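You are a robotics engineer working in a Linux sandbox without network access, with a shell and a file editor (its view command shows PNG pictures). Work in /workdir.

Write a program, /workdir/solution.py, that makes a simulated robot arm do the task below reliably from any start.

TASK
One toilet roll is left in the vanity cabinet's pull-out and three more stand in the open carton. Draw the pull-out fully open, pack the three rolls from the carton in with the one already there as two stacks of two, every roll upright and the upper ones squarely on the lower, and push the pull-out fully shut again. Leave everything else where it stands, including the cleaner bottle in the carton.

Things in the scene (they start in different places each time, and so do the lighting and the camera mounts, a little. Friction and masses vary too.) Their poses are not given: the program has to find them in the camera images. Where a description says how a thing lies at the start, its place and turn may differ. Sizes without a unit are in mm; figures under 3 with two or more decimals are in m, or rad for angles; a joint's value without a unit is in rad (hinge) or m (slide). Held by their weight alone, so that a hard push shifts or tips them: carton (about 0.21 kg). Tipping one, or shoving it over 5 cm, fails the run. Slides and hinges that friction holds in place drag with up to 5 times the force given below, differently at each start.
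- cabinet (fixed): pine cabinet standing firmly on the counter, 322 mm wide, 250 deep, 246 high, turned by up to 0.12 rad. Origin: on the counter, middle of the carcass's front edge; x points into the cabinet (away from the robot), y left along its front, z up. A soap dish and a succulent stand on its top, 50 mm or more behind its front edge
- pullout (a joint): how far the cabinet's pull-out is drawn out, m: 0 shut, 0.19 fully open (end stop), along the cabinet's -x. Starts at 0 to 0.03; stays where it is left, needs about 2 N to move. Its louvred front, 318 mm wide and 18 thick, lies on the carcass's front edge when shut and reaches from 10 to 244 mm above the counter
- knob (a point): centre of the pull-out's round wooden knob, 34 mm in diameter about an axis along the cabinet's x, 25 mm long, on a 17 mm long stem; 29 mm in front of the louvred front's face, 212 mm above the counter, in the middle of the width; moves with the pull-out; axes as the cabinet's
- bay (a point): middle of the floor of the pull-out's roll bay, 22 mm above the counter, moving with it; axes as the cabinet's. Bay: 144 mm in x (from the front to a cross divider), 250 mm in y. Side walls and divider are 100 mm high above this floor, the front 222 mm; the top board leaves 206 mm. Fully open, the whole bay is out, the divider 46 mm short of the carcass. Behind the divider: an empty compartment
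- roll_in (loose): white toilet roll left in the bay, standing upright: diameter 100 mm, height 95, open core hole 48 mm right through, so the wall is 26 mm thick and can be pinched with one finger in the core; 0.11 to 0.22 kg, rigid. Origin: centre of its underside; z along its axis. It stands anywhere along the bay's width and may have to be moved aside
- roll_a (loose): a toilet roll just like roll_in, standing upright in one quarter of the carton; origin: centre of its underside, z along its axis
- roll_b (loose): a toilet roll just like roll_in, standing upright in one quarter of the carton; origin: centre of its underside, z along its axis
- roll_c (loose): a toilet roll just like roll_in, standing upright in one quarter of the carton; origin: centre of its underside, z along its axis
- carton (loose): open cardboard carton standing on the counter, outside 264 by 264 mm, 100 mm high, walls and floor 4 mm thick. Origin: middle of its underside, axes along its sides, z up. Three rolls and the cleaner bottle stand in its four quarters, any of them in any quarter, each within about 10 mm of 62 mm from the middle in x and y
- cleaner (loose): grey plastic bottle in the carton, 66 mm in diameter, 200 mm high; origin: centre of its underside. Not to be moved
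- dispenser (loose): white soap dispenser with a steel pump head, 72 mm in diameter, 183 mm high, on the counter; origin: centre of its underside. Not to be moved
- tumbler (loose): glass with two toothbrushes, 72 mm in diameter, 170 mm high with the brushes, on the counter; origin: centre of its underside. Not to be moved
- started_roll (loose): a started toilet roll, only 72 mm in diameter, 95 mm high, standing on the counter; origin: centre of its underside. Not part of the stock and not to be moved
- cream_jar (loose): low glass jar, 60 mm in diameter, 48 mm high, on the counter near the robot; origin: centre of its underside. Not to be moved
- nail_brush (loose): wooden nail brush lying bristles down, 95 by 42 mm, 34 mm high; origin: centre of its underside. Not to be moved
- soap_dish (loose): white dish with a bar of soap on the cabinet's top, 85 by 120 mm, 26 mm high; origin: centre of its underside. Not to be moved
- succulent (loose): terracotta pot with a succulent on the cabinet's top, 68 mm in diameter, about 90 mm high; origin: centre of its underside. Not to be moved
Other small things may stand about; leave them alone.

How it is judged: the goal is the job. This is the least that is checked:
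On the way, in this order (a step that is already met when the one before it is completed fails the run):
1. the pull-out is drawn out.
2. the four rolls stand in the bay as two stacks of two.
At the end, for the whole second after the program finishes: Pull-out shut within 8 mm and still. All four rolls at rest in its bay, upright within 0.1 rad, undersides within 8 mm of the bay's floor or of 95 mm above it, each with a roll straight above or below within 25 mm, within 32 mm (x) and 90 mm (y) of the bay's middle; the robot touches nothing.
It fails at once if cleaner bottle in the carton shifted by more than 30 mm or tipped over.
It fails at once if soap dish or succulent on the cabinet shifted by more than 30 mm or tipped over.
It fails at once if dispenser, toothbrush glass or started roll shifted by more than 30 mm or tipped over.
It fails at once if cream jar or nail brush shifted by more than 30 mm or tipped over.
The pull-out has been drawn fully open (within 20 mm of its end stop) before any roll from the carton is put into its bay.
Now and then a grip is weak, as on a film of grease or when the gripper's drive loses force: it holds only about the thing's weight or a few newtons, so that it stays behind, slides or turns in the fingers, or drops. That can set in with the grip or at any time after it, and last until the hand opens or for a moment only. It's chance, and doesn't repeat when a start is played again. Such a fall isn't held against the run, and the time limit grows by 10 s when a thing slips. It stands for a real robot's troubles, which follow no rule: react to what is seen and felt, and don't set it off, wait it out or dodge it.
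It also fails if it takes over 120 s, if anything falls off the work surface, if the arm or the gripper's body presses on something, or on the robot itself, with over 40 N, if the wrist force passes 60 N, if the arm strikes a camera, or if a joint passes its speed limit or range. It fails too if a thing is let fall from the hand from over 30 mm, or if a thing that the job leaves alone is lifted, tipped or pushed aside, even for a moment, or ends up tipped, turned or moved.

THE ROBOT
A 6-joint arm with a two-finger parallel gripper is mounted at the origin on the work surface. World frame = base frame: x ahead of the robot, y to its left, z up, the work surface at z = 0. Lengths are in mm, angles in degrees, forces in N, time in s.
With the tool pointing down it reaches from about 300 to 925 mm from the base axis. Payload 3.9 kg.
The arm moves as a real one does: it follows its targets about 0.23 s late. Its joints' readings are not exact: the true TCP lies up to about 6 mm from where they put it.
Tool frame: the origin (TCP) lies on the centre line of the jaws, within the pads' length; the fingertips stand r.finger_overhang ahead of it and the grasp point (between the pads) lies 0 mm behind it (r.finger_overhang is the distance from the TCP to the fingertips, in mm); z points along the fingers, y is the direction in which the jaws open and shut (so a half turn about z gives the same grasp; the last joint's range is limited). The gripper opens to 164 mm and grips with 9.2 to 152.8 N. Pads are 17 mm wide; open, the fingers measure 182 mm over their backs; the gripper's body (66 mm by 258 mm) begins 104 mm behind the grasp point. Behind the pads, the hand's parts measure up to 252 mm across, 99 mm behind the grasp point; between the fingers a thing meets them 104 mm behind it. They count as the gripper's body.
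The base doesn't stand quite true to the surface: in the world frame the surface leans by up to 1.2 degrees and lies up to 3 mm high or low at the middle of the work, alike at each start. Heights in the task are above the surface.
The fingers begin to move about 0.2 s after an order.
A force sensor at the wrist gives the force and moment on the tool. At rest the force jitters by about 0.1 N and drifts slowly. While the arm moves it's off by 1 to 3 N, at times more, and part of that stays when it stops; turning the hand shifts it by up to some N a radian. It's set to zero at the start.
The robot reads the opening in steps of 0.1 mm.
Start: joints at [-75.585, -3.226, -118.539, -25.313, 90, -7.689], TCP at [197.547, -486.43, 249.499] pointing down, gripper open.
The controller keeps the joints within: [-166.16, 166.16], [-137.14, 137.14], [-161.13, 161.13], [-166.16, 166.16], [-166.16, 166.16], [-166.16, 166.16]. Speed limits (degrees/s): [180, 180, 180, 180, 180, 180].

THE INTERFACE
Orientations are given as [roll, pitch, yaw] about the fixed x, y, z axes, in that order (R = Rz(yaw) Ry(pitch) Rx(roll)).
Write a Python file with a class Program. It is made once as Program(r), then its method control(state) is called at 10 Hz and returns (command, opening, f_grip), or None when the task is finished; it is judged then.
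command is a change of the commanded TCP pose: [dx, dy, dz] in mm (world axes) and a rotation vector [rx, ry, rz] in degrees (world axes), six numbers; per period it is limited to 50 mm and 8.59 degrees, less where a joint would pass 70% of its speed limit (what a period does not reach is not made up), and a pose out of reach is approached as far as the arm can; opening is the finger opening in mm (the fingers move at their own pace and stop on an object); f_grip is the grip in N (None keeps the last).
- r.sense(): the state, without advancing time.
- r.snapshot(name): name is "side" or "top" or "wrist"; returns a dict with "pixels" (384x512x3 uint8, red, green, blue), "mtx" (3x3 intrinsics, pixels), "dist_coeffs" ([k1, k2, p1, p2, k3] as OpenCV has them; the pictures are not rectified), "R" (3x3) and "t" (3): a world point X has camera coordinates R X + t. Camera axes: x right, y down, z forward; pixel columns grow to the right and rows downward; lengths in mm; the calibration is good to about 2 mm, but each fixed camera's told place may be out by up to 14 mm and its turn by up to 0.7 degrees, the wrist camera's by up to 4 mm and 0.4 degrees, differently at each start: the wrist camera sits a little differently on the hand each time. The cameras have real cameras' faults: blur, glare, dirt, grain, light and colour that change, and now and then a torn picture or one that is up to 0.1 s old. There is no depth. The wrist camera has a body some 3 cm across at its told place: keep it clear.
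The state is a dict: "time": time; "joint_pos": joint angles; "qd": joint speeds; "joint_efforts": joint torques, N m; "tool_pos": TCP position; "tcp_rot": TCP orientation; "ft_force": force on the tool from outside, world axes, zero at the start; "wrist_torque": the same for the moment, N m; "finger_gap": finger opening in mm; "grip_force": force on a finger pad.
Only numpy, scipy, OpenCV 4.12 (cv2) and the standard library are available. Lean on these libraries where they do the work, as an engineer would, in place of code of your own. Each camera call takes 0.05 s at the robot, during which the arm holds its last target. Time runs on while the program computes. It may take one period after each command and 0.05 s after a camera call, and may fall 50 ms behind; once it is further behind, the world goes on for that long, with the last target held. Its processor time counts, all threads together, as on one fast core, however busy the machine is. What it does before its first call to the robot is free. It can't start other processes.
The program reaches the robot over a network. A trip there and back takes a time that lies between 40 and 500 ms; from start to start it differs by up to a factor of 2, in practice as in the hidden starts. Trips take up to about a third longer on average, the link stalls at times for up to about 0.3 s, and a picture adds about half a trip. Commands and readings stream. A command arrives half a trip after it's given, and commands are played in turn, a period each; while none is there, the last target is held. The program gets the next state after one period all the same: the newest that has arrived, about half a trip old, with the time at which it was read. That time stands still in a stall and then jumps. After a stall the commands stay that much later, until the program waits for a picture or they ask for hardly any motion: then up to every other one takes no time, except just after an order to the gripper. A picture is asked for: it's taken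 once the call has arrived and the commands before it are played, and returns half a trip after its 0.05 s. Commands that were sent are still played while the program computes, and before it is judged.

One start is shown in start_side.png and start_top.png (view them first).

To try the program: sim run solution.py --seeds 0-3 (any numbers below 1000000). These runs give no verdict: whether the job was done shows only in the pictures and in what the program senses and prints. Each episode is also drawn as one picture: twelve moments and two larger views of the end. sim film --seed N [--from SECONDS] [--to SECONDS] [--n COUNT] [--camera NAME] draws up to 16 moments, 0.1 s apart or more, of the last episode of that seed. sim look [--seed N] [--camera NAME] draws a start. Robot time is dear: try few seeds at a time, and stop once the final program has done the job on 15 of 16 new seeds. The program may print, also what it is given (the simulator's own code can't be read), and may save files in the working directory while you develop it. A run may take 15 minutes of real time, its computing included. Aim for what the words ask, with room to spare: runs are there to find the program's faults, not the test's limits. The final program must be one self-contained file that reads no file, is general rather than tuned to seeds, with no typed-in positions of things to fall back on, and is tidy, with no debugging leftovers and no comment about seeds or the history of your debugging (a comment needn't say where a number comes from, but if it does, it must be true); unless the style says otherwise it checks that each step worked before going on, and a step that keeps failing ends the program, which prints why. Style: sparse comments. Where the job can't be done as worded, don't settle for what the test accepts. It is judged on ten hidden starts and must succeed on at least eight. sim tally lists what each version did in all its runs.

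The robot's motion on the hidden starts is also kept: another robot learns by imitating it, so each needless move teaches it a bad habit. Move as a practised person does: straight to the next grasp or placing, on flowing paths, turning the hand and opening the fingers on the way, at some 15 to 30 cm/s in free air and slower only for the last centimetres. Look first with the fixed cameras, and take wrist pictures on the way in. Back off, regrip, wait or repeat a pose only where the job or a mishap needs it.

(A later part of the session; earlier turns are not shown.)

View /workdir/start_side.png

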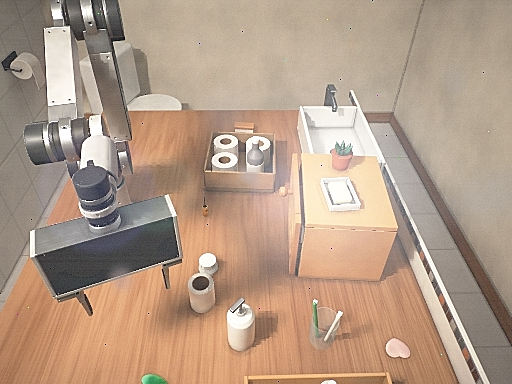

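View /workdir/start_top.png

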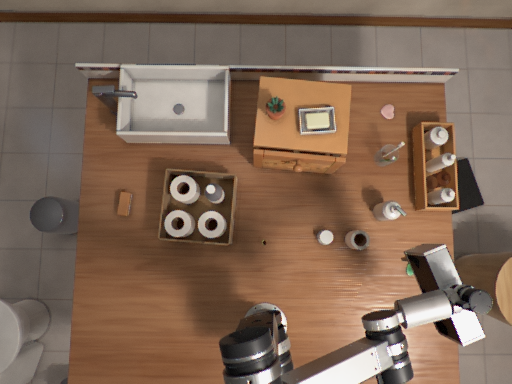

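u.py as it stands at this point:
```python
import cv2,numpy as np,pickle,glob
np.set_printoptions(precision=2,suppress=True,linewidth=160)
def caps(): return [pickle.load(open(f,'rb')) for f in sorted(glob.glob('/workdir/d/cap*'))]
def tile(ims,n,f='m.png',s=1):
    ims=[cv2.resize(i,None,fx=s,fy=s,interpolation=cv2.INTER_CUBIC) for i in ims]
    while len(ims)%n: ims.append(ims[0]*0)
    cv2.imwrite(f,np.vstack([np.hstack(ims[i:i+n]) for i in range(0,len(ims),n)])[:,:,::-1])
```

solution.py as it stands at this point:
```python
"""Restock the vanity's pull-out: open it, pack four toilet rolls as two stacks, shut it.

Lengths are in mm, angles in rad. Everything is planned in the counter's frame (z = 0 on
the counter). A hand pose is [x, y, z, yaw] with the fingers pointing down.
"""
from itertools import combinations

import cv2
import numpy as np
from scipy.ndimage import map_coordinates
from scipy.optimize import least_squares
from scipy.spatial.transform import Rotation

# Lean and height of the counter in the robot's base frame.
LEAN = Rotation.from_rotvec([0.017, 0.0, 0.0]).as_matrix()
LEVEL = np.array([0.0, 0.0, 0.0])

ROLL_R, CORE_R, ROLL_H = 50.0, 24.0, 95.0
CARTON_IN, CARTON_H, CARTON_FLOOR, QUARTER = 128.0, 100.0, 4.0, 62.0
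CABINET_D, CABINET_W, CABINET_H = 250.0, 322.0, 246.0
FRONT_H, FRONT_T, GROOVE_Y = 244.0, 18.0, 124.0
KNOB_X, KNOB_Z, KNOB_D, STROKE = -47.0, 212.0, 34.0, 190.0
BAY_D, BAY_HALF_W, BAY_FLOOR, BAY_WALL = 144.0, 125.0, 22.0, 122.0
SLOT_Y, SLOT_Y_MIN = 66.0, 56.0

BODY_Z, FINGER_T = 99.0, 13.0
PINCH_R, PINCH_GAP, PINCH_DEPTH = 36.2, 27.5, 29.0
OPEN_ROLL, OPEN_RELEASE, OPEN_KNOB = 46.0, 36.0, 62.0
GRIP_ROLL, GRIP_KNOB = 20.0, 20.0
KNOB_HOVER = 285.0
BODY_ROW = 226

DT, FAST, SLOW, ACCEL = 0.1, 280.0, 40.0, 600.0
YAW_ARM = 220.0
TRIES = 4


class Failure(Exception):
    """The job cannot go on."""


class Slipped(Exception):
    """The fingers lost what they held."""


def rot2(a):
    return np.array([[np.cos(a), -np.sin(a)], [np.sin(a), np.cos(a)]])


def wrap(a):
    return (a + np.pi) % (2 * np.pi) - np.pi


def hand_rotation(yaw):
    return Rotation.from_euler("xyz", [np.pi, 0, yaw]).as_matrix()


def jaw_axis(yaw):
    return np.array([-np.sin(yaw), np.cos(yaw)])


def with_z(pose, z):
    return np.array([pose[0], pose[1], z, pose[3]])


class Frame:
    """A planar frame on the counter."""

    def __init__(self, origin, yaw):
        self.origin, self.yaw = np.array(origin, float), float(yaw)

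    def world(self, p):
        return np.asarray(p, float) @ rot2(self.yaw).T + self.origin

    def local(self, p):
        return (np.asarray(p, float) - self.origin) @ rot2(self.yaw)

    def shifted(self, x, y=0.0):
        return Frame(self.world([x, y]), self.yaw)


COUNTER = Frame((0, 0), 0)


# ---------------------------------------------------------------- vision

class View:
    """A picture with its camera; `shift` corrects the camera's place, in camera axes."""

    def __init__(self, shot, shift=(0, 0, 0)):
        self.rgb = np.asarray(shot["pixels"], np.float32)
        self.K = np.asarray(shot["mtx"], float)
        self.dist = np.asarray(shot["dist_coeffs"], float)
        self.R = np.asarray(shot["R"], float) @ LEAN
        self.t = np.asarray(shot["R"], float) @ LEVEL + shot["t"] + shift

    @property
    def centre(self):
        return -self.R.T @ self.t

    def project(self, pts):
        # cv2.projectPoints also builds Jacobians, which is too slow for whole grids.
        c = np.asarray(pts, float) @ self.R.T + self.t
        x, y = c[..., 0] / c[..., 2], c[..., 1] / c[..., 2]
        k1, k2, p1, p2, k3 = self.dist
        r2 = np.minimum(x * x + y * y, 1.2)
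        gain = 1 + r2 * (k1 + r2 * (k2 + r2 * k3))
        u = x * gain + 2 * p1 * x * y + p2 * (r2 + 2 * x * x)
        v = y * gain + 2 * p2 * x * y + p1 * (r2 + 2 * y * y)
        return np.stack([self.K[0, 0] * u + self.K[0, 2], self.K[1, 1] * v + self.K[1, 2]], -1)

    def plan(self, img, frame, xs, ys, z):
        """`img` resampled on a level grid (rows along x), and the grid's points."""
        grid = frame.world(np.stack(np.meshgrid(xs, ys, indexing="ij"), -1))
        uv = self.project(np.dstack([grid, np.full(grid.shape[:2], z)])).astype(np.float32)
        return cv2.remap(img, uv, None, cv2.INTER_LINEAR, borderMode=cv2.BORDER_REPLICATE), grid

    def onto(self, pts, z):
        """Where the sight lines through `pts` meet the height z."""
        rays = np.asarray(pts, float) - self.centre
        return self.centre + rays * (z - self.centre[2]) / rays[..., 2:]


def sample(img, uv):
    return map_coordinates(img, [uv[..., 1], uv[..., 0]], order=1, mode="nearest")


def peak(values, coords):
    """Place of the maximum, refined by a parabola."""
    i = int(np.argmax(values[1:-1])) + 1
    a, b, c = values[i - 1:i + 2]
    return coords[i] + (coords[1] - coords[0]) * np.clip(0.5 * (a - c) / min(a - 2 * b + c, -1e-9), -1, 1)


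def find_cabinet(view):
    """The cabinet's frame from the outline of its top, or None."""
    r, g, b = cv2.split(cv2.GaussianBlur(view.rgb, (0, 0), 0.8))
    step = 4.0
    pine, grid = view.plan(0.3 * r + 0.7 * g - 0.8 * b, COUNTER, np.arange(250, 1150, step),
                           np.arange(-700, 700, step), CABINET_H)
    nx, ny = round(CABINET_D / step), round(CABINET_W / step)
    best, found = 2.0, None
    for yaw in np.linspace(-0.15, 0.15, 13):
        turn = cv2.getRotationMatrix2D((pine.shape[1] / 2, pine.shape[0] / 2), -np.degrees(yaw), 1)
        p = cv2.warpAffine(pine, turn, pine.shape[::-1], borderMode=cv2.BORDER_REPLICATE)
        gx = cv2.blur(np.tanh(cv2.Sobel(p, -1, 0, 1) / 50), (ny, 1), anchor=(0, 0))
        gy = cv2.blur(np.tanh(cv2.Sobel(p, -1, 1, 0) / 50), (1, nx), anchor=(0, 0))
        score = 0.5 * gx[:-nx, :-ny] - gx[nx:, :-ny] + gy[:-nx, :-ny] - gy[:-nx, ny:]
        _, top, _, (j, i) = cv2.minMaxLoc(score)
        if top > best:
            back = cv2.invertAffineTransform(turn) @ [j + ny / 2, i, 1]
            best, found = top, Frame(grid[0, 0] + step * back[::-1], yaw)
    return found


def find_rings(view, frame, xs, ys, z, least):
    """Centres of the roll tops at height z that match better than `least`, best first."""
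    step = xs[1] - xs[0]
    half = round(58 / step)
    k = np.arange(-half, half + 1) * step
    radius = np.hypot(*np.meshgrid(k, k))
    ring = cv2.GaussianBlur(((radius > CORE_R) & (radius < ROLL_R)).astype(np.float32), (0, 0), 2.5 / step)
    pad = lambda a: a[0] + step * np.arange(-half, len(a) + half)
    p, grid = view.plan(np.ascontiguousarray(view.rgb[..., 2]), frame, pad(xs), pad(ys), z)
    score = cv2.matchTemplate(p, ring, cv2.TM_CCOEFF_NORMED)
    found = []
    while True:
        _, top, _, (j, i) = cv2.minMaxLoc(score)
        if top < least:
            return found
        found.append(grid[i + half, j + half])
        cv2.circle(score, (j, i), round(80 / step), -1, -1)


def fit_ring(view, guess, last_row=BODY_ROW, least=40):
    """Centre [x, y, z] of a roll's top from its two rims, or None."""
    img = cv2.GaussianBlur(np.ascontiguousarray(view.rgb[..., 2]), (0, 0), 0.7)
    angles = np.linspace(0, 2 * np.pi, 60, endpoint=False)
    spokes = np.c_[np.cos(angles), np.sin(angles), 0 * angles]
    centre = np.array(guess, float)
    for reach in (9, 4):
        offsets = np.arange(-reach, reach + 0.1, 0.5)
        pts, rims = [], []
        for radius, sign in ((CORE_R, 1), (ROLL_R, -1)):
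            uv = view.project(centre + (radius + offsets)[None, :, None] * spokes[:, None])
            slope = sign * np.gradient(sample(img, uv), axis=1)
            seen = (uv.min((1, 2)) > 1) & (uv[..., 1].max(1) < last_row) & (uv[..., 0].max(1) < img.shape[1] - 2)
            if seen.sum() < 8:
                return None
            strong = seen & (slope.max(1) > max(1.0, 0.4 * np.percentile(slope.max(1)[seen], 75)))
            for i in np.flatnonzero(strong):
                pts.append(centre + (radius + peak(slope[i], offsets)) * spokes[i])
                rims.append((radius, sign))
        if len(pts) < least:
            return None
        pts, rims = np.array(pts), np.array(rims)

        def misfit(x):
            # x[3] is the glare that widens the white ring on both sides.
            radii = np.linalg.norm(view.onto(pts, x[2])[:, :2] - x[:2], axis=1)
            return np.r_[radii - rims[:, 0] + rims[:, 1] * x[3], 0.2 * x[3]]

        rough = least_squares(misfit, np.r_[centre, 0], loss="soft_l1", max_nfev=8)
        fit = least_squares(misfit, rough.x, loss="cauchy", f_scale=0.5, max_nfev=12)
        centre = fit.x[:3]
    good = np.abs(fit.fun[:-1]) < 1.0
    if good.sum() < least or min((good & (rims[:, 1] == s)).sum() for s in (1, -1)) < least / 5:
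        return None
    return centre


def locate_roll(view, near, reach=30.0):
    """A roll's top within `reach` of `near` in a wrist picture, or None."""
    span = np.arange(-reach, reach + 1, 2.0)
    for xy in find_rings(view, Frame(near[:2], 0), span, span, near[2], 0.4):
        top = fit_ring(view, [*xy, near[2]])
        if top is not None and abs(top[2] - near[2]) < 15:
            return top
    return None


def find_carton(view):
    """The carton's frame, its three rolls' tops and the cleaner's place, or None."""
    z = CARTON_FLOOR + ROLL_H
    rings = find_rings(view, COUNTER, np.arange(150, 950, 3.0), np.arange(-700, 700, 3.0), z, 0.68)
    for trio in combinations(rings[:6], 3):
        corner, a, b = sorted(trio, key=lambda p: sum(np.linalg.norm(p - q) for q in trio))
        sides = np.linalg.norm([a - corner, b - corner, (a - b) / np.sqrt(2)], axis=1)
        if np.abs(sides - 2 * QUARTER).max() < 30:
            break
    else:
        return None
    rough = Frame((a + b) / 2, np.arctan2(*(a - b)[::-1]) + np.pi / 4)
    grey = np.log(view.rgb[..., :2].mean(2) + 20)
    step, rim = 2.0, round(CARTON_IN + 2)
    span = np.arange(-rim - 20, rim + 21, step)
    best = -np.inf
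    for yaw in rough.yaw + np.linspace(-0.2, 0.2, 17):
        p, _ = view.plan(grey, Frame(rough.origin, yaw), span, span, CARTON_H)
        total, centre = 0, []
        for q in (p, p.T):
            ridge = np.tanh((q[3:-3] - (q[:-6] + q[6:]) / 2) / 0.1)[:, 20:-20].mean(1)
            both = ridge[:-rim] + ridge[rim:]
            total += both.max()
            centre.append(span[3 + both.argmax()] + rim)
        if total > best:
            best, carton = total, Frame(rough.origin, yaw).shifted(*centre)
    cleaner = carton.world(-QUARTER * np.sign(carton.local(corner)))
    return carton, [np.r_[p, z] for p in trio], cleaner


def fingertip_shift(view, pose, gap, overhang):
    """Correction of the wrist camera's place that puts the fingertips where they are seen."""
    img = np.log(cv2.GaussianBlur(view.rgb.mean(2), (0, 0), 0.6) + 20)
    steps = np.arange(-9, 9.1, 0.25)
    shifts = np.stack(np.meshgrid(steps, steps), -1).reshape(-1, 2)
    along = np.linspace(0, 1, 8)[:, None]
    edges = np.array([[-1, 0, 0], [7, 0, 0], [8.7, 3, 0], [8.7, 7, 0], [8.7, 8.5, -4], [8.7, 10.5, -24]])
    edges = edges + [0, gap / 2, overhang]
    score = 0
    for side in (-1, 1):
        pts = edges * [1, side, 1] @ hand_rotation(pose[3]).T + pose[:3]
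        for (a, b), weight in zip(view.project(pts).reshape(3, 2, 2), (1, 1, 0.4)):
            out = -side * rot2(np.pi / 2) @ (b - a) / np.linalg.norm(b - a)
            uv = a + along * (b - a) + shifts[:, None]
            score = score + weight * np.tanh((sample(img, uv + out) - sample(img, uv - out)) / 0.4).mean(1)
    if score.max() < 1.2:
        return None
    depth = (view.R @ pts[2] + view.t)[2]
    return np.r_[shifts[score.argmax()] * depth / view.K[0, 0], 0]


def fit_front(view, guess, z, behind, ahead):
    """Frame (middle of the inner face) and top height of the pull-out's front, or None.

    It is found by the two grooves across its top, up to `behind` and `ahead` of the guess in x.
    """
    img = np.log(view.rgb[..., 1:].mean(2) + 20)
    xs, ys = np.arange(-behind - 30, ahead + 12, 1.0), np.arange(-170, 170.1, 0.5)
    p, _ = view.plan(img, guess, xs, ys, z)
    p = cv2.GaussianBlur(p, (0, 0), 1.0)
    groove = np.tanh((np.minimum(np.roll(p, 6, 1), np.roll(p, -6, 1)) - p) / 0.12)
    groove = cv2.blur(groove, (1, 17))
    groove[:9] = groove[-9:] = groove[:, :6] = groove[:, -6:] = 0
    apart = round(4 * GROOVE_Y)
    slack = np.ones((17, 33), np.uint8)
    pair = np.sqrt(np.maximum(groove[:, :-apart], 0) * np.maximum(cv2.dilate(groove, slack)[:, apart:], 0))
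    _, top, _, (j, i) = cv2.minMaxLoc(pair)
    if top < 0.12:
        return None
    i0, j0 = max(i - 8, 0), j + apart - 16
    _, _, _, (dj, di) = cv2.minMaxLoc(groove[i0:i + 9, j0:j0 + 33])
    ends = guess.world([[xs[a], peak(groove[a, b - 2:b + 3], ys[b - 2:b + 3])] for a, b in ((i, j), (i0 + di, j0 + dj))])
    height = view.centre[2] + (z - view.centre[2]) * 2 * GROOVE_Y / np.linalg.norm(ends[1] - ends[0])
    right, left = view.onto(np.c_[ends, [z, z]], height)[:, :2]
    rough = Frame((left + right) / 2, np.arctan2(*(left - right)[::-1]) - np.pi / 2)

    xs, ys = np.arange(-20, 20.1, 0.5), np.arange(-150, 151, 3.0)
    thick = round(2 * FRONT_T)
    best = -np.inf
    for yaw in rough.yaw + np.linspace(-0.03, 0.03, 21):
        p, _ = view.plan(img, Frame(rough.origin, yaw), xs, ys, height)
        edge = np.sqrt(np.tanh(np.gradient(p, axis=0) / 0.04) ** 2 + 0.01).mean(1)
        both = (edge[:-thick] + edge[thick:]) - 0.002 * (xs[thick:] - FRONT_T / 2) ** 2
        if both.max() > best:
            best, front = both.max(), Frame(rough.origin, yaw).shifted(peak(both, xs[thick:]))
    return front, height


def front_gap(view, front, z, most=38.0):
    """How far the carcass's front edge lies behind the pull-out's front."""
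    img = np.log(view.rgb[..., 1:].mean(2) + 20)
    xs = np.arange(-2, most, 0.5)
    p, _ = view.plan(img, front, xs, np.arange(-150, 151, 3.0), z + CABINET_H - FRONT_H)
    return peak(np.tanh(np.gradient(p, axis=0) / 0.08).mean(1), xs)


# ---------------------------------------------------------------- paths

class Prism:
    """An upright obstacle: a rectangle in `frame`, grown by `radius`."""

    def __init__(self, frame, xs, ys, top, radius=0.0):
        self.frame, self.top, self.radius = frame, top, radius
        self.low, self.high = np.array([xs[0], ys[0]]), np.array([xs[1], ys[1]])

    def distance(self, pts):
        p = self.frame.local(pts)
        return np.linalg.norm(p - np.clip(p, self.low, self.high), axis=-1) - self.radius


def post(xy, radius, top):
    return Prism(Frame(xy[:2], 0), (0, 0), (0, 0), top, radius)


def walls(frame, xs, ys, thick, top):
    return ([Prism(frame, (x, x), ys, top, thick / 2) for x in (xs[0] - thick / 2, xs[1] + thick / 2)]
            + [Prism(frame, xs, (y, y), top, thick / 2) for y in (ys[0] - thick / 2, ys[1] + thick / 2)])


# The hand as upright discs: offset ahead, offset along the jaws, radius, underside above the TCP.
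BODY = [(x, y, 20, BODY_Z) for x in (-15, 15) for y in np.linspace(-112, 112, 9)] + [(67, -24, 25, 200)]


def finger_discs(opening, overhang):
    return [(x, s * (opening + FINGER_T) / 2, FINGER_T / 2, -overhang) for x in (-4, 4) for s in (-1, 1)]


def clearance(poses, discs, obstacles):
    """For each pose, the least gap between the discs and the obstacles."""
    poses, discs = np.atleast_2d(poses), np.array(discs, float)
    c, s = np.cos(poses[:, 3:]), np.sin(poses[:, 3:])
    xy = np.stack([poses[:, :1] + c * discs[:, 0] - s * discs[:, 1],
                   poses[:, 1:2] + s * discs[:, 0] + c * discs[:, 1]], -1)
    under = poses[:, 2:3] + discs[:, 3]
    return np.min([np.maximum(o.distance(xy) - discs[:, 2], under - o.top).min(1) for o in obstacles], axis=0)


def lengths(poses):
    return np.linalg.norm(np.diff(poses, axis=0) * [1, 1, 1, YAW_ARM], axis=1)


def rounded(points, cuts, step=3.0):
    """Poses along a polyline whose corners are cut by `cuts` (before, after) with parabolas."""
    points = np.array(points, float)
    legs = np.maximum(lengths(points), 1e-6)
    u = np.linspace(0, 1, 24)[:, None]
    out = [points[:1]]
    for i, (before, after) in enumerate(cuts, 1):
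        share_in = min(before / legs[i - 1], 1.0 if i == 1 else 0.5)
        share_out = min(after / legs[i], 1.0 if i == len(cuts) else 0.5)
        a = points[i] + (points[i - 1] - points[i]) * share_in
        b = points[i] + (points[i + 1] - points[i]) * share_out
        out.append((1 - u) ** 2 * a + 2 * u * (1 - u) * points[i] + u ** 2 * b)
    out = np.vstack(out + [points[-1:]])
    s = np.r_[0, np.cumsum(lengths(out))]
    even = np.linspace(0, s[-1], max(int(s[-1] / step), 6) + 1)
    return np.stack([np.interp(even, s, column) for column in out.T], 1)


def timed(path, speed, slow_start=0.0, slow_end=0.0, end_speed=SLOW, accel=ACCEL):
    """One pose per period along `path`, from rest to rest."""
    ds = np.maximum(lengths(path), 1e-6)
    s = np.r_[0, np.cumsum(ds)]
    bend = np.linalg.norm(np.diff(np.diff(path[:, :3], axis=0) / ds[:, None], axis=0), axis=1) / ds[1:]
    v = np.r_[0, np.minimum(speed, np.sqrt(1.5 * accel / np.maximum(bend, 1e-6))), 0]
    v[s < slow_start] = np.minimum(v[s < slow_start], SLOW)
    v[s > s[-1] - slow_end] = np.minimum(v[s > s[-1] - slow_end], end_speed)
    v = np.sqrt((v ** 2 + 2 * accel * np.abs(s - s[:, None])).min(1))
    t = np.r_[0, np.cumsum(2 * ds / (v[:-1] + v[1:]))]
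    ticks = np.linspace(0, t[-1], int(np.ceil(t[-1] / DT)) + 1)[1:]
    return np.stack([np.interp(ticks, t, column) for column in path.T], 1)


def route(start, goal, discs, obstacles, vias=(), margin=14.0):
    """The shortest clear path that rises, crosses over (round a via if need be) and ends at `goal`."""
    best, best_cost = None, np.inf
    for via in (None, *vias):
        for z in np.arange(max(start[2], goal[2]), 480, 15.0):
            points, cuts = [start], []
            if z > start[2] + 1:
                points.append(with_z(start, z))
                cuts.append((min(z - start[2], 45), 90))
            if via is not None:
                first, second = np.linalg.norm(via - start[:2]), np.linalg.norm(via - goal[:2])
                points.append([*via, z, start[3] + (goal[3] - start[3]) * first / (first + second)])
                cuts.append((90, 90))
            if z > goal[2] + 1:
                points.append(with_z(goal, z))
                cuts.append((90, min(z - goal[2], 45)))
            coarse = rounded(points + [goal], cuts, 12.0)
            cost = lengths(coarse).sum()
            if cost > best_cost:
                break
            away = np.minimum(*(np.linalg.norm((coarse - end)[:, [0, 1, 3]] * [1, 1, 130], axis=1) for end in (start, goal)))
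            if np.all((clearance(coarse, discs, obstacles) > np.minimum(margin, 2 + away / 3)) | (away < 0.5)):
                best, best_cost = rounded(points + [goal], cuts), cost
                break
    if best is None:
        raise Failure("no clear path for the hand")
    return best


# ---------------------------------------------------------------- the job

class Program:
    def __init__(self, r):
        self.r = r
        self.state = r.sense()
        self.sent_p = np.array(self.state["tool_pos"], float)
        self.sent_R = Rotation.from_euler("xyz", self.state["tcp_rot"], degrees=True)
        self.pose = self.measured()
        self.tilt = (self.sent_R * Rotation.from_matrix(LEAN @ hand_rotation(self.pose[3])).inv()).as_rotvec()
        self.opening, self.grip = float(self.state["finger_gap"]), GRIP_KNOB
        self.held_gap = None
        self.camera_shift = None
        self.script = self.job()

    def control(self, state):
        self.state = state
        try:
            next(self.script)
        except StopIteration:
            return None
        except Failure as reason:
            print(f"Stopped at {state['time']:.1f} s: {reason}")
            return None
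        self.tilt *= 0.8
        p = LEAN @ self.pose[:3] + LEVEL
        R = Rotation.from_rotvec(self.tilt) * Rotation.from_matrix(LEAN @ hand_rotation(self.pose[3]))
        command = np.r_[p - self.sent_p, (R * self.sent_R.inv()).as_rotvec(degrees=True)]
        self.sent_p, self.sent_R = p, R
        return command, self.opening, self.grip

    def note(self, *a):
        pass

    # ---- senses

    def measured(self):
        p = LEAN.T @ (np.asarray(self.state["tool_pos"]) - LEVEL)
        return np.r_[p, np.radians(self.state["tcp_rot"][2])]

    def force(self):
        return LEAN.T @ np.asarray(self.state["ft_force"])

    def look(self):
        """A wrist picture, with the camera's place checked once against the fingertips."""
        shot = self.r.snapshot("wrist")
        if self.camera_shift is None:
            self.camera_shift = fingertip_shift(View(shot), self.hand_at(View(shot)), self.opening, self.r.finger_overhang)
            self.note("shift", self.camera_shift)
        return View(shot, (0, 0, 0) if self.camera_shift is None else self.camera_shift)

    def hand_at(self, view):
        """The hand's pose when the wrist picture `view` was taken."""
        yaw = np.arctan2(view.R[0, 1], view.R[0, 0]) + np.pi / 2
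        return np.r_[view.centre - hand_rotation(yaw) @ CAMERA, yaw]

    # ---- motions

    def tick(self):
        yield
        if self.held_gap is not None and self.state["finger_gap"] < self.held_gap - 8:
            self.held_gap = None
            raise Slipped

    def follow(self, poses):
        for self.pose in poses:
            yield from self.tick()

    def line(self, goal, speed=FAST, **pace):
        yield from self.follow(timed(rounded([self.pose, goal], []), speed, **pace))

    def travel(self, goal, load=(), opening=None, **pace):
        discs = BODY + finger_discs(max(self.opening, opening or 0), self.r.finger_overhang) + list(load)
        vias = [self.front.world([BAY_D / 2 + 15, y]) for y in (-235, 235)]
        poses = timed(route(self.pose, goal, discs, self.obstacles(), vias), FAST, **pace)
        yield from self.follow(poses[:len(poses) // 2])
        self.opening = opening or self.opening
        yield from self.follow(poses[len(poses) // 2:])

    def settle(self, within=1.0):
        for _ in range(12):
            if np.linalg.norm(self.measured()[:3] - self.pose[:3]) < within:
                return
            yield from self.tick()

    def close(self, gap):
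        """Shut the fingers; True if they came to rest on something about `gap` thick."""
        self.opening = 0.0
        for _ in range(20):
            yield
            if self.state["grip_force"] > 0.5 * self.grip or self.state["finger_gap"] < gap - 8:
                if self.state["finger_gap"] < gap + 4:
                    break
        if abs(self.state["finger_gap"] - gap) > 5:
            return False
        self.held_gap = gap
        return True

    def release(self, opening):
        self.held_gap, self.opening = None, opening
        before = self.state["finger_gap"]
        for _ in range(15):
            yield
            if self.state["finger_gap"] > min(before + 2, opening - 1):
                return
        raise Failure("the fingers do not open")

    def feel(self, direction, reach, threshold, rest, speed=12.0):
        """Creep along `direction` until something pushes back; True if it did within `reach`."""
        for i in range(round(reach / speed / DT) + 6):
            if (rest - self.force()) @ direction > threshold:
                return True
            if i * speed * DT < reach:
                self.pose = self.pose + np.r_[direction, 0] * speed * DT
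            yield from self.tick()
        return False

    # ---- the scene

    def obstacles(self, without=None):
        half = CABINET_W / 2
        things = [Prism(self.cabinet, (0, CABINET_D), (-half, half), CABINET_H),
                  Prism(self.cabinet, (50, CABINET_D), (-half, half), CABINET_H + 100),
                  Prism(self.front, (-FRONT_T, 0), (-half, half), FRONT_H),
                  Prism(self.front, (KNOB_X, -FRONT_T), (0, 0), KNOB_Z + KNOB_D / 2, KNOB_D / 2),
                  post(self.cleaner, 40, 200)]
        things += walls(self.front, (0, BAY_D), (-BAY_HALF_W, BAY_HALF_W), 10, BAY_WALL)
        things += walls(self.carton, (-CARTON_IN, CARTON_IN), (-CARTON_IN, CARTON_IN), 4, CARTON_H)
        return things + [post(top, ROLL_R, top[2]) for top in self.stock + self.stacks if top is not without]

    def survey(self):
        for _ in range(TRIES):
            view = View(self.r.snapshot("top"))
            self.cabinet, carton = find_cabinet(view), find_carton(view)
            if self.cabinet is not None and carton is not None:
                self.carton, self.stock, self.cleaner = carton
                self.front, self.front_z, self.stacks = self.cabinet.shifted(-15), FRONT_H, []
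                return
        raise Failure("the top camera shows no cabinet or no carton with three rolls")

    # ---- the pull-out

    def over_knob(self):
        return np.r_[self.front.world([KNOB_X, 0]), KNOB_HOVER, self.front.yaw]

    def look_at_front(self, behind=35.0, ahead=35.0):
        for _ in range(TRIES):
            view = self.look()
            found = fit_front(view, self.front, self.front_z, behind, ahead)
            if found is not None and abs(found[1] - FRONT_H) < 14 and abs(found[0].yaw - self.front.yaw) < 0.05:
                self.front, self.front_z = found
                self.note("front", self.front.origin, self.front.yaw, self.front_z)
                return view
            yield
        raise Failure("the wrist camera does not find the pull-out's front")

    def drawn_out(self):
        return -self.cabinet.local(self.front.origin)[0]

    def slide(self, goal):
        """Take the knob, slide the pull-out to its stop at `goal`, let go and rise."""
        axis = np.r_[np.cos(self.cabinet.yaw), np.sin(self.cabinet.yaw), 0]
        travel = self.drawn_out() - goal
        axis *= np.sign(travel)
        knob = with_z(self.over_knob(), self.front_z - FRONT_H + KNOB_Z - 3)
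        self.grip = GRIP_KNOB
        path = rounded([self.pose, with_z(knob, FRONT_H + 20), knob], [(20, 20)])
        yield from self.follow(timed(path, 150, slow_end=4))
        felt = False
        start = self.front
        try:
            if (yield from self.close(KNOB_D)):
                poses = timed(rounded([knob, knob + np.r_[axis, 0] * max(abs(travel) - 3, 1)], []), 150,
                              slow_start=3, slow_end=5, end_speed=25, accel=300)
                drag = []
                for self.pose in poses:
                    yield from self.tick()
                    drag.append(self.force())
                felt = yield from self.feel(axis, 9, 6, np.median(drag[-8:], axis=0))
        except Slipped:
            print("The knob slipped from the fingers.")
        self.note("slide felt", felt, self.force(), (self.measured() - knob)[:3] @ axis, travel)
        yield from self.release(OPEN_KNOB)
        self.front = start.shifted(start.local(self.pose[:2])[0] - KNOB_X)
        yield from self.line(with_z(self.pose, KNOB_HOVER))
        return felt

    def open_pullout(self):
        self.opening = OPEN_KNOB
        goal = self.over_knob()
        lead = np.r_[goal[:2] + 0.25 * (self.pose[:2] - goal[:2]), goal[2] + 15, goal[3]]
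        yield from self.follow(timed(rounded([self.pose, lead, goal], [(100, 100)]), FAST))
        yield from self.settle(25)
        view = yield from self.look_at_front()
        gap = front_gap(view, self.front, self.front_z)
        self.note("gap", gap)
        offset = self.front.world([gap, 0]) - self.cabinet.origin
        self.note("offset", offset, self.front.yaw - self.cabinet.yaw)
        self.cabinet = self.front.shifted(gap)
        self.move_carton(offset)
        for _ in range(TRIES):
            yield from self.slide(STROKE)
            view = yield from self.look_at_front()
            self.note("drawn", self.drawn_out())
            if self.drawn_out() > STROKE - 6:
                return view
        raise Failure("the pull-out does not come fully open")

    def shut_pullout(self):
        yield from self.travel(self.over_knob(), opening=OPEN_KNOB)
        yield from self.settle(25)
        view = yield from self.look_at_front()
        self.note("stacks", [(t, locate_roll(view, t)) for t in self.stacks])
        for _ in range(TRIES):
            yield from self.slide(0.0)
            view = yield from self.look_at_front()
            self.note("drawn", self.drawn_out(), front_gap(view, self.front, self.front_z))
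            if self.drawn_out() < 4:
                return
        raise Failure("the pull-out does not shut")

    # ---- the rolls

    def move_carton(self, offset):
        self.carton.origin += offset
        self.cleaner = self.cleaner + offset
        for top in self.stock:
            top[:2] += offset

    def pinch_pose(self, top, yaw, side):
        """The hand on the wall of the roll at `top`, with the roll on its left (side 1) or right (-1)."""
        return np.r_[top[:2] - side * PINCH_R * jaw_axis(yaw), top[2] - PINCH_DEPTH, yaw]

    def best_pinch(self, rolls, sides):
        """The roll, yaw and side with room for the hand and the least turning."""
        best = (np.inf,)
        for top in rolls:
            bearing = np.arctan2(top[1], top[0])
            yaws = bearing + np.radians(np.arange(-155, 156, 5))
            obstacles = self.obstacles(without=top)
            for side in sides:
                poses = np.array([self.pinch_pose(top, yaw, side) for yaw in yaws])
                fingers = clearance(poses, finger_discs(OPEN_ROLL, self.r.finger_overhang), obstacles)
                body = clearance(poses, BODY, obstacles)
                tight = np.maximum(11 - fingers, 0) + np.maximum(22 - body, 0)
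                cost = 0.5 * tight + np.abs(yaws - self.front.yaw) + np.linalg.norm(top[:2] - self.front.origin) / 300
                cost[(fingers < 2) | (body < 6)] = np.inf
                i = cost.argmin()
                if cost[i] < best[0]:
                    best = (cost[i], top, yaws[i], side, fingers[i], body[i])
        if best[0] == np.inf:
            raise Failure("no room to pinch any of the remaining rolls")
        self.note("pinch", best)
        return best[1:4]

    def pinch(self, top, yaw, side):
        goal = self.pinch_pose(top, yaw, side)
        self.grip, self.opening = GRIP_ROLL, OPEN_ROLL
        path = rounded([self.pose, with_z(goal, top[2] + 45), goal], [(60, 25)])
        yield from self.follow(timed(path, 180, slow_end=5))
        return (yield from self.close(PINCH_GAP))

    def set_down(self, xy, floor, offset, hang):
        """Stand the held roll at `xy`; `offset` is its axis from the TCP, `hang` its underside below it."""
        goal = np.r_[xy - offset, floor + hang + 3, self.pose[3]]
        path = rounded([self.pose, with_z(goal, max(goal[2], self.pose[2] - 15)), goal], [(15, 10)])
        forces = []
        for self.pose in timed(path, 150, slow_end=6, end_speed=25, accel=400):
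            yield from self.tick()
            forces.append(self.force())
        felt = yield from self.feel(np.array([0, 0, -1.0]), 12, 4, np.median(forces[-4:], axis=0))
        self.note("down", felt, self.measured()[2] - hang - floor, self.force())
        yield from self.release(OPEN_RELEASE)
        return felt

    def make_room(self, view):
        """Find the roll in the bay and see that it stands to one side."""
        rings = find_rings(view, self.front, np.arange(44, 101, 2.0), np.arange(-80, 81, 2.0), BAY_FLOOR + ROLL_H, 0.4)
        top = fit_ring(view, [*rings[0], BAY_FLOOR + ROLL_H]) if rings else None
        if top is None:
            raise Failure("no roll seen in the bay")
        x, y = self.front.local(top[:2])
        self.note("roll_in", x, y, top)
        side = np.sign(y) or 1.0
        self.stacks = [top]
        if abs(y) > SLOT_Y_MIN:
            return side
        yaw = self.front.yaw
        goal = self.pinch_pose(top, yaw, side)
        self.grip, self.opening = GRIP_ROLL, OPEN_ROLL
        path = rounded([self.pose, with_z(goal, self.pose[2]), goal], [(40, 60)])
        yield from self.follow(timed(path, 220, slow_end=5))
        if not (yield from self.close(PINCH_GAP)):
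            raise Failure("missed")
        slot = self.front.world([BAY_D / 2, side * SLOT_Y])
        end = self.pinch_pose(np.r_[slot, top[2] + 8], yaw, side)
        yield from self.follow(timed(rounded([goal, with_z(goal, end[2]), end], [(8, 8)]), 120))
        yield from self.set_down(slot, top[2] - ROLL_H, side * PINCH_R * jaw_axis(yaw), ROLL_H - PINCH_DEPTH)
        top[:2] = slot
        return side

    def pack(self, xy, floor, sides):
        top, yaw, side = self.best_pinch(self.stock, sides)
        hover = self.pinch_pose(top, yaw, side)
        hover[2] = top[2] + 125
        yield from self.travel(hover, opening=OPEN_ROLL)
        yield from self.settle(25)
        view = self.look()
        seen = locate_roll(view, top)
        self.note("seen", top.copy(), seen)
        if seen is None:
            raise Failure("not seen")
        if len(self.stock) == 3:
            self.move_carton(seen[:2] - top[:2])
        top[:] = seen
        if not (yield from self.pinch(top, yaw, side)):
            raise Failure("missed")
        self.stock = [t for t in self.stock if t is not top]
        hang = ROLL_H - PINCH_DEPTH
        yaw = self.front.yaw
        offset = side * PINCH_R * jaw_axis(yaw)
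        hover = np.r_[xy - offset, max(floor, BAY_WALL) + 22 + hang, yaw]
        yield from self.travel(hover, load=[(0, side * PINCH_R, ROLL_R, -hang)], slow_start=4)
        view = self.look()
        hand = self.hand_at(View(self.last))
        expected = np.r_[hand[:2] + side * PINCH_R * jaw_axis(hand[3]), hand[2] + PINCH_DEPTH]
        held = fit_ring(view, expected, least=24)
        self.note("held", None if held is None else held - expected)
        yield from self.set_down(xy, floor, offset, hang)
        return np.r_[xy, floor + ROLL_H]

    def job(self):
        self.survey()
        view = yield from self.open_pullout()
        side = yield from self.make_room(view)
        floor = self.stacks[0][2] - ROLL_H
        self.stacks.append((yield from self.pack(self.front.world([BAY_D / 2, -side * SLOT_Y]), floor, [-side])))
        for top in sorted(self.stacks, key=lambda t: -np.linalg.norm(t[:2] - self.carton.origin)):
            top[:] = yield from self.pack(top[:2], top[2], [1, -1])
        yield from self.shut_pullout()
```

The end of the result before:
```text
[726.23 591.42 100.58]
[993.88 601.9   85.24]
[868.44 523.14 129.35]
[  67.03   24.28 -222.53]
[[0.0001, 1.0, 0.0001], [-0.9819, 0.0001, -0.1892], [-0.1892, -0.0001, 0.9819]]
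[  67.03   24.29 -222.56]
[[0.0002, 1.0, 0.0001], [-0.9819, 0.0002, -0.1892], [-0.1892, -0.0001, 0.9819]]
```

```bash
cd /workdir; python3 - <<'E'
s=open('solution.py').read()
a=s.index("    def look(self):"); b=s.index("    # ---- motions")
s=s[:a]+'''    def look(self):
        """A wrist picture, with the hand's pose in `hand` and the camera's place set by the fingertips."""
        view = View(self.r.snapshot("wrist"))
        yaw = np.arctan2(view.R[0, 1], view.R[0, 0]) + np.pi / 2
        view.hand = np.r_[view.centre - hand_rotation(yaw) @ CAMERA, yaw]
        if self.camera_shift is None:
            self.camera_shift = fingertip_shift(view, self.opening, self.r.finger_overhang)
            self.note("shift", self.camera_shift)
        if self.camera_shift is not None:
            view.t += self.camera_shift
        return view

'''+s[b:]
s=s.replace("hand = self.hand_at(View(self.last))","hand = view.hand")
s=s.replace("def fingertip_shift(view, pose, gap","def fingertip_shift(view, gap").replace("hand_rotation(pose[3]).T + pose[:3]","hand_rotation(view.hand[3]).T + view.hand[:3]")
s=s.replace('''    """A picture with its camera; `shift` corrects the camera's place, in camera axes."""''','''    """A picture with its camera."""''').replace("shot, shift=(0, 0, 0))","shot)").replace(' + shot["t"] + shift',' + shot["t"]')
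s=s.replace("BODY_ROW = 226","CAMERA = np.array([67.0, 24.3, -222.5])\nBODY_ROW = 226")
open('solution.py','w').write(s)
E
cat > mk.py <<'E'
import sys
s=open('/workdir/solution.py').read()
s+='''

import pickle, time, traceback
np.set_printoptions(precision=2, suppress=True, linewidth=200)
class Rec:
    def __init__(s, r): s.r=r; s.shots=[]; s.finger_overhang=r.finger_overhang; s.t=0
    def sense(s): return s.r.sense()
    def snapshot(s, n):
        c=s.r.snapshot(n); s.shots.append((n,c,s.t)); return c
_P=Program
class Program(_P):
    def __init__(s, r):
        s.log=[]; s.notes=[]; s.f='/workdir/d/run_%d.pkl'%time.time_ns(); print(s.f); s.ns=0; _P.__init__(s, Rec(r))
    def note(s,*a):
        print('%.1f'%s.state['time'],*[round(float(x),3) if isinstance(x,float) else x for x in a]); s.notes.append((s.state['time'],a))
    def control(s, st):
        s.r.t=st['time']; t=time.process_time()
        try: out=_P.control(s, st)
        except Exception: print(traceback.format_exc()); out=None
        s.log.append((st,s.pose.copy(),s.opening,time.process_time()-t))
        with open(s.f,'ab') as f:
            pickle.dump((s.log[-1],s.r.shots,s.notes),f); s.r.shots=[]; s.notes=[]
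        return out
'''
open('/workdir/dev.py','w').write(s)
E
cat >> u.py <<'E'
def load(f):
    log,sh,no=[],[],[]
    with open(f,'rb') as h:
        try:
            while 1:
                a,b,c=pickle.load(h); log.append(a); sh+=b; no+=c
        except Exception: pass
    return log,sh,no
def runs(): return sorted(glob.glob('/workdir/d/run_*'))
def dump(log,a=0,b=999):
    for st,p,o,c in log:
        if a<=st['time']<=b: print('%.2f'%st['time'],p,st['tool_pos'],'op',o,round(st['finger_gap'],1),round(st['grip_force'],1),st['ft_force'].round(1),st['wrist_torque'].round(2),round(c,2))
E
cat > t5.py <<'E'
from u import *; from solution import *; import time
for d in caps():
    v=View(d['top'][0]); t=time.process_time(); c=find_cabinet(v); t1=time.process_time(); k=find_carton(v)
    print(c.origin,round(c.yaw,3),k[0].origin,round(k[0].yaw,2),np.abs([k[0].local(p[:2]) for p in k[1]]).ravel(),round(t1-t,3),round(time.process_time()-t1,3))
for f in sorted(glob.glob('d/ex1*')):
    log,sh=pickle.load(open(f,'rb')); c=find_cabinet(View(sh[0][1]))
    for i in (2,3,5):
        v=View(sh[i][1]); t=time.process_time(); fr,z=fit_front(v,c.shifted(-15),244,35,35); print(fr.origin,fr.yaw,z,front_gap(v,fr,z),time.process_time()-t)
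    for i in (6,7,9):
        v=View(sh[i][1]); t=time.process_time(); print([locate_roll(v,p) for p in find_carton(View(sh[0][1]))[1]],time.process_time()-t)
E
python3 t5.py
```

```text
[684.07 -78.63] -0.125 [511.92 366.96] -1.59 [71.81 63.34 57.34 69.81 65.34 65.81] 0.025 0.065
[574.26 -89.  ] 0.1 [480.63 288.46] 1.36 [61.12 64.36 65.12 68.36 57.87 66.81] 0.039 0.044
[ 630.96 -116.3 ] -0.125 [434.97 286.12] -1.36 [58.29 52.55 62.61 66.24 62.29 56.55] 0.019 0.042
[ 679.25 -146.66] -0.1 [473.48 309.91] 1.67 [55.73 62.59 55.73 54.59 60.14 66.65] 0.018 0.04
[586. -80.] 0.0 [523.2  350.55] -1.34 [64.82 53.76 66.48 69.23 60.82 65.76] 0.019 0.061
[ 634.68 -144.92] -0.05 [496.12 306.87] -1.14 [69.01 59.5  65.08 55.08 57.08 67.08] 0.033 0.073
[675.81 -87.42] -0.025 [472.22 287.39] 3.01 [62.99 54.78 60.12 62.07 46.99 66.78] 0.027 0.042
[610.31 -71.61] -0.05 [418.99 359.15] -1.5 [61.48 62.63 61.42 60.7  61.48 66.63] 0.019 0.043
[ 672.64 -133.53] 0.05 [452.52 314.21] 1.88 [53.97 57.97 64.65 54.24 57.97 53.97] 0.019 0.042
[ 583.85 -189.23] 0.075 [442.6 258.2] -0.93 [62.88 68.11 59.51 66.1  62.88 64.11] 0.024 0.059
[ 638.23 -235.01] -0.1 [518.22 248.84] -1.84 [65.86 55.86 56.23 64.28 53.86 63.86] 0.028 0.051
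[ 531.68 -200.58] -0.125 [496.98 368.7 ] 3.28 [67.77 61.18 61.05 55.97 65.05 63.97] 0.019 0.041
[ 580.25 -104.21] 0.11300777913062643 246.0420752587388 9.923539601266384 0.02501072500000001
[ 579.85 -104.56] 0.10402067263377136 245.83299941759327 10.599878579378128 0.024070232000000136
[ 580.81 -104.24] 0.1170977820614113 244.87199380696433 8.93962948024273 0.025063579000000002
[array([413.18, 227.65,  99.43]), array([570.84, 327.19,  99.88]), array([545.14, 203.7 ,  99.23])] 0.08141386299999986
[array([412.53, 223.79, 100.02]), array([570.26, 323.17, 100.55]), array([544.53, 199.89, 100.27])] 0.08371784300000007
[array([415.79, 222.71, 100.21]), array([573.34, 322.12, 100.5 ]), array([547.6 , 198.85,  99.8 ])] 0.09507558999999999
[654.93 -69.16] -0.09334166748931039 249.06703844354126 22.265965178608894 0.02509671899999999
[654.86 -70.2 ] -0.0969737474151191 245.73693032015598 22.569392755627632 0.024932903999999922
[654.76 -70.17] -0.10690546469281181 245.1348057067775 24.370495289564133 0.023921879999999618
[array([433.7 , 441.03, 100.79]), array([428.53, 309.99,  98.14]), array([563.58, 435.44,  99.3 ])] 0.08232304400000023
[array([436.65, 439.83, 101.16]), array([432.05, 309.07, 101.61]), array([566.42, 434.09,  99.4 ])] 0.08374024499999999
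[array([437.64, 441.91,  99.61]), array([432.76, 310.73,  99.59]), array([567.8 , 436.12,  98.8 ])] 0.07797870999999956
```

```bash
cd /workdir; python3 mk.py; sim run dev.py --seeds 1
```

```text
seed 1: ran (54.01 s)
  peaks (forces smoothed over 0.04 s; joint_speed as a share of its limit): {'wrist_N': 42.56, 'joint_speed': 0.33}
  printed:
    /workdir/d/run_1799218396424359005.pkl
    3.0 shift [-1.91  1.72  0.  ]
    3.0 front [ 581.77 -106.04] 0.12 244.725
    3.0 gap 9.443
    3.0 offset [ 16.89 -15.92] 0.02
    7.9 slide felt True [13.92  4.63  3.06] 180.534 -180.557
    9.2 front [ 402.65 -126.89] 0.114 246.418
    9.2 drawn 189.777
    9.2 roll_in 65.327 47.759 [462.11 -72.   118.54]
    13.6 down True 1.328 [-5.31  3.37 16.15]
    14.1 pinch (np.float64(2.0124800688222253), array([550.89, 202.08,  99.  ]), np.float64(-0.6956070684574825), np.float64(-1.0), np.float64(11.573021288191), np.float64(69.0))
    16.7 seen [550.89 202.08  99.  ] [545.83 201.25  98.17]
    21.6 held [ 1.09 -1.07 -4.38]
    24.2 down True -0.715 [-6.13  3.15 12.51]
    24.7 pinch (np.float64(1.6372208222696796), array([572.83, 321.25,  99.  ]), np.float64(0.07477735091048004), 1, np.float64(30.921228013118395), np.float64(51.86691672430982))
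    27.5 seen [572.83 321.25  99.  ] [571.79 324.27  99.44]
    32.8 held [ 1.06 -0.3   2.89]
    34.6 down True 1.067 [-2.29  1.4   8.46]
    35.1 pinch (np.float64(1.8178822775239891), array([416.83, 225.25,  99.  ]), np.float64(0.7572379088306731), 1, np.float64(19.729884035357415), np.float64(27.963348426892892))
    37.8 seen [416.83 225.25  99.  ] [414.77 226.    99.51]
    42.4 held [ 0.84 -0.91  5.21]
    44.1 down True 0.469 [0.19 0.82 3.88]
    46.2 front [ 416.16 -125.42] 0.113 246.209
    46.2 stacks [(array([466.66, -53.12, 213.54]), array([469.9 , -51.29, 213.43])), (array([ 481.69, -184.26,  213.54]), array([ 487.27, -182.72,  213.45]))]
    51.0 slide felt True [-30.38   1.48  26.31] 176.866 176.187
    52.3 front [ 591.4  -105.14] 0.115 245.095
    52.3 drawn -0.225 0.012
seed 1 drawn, picture: /workdir/pics/film_15_1.png
1 run
```

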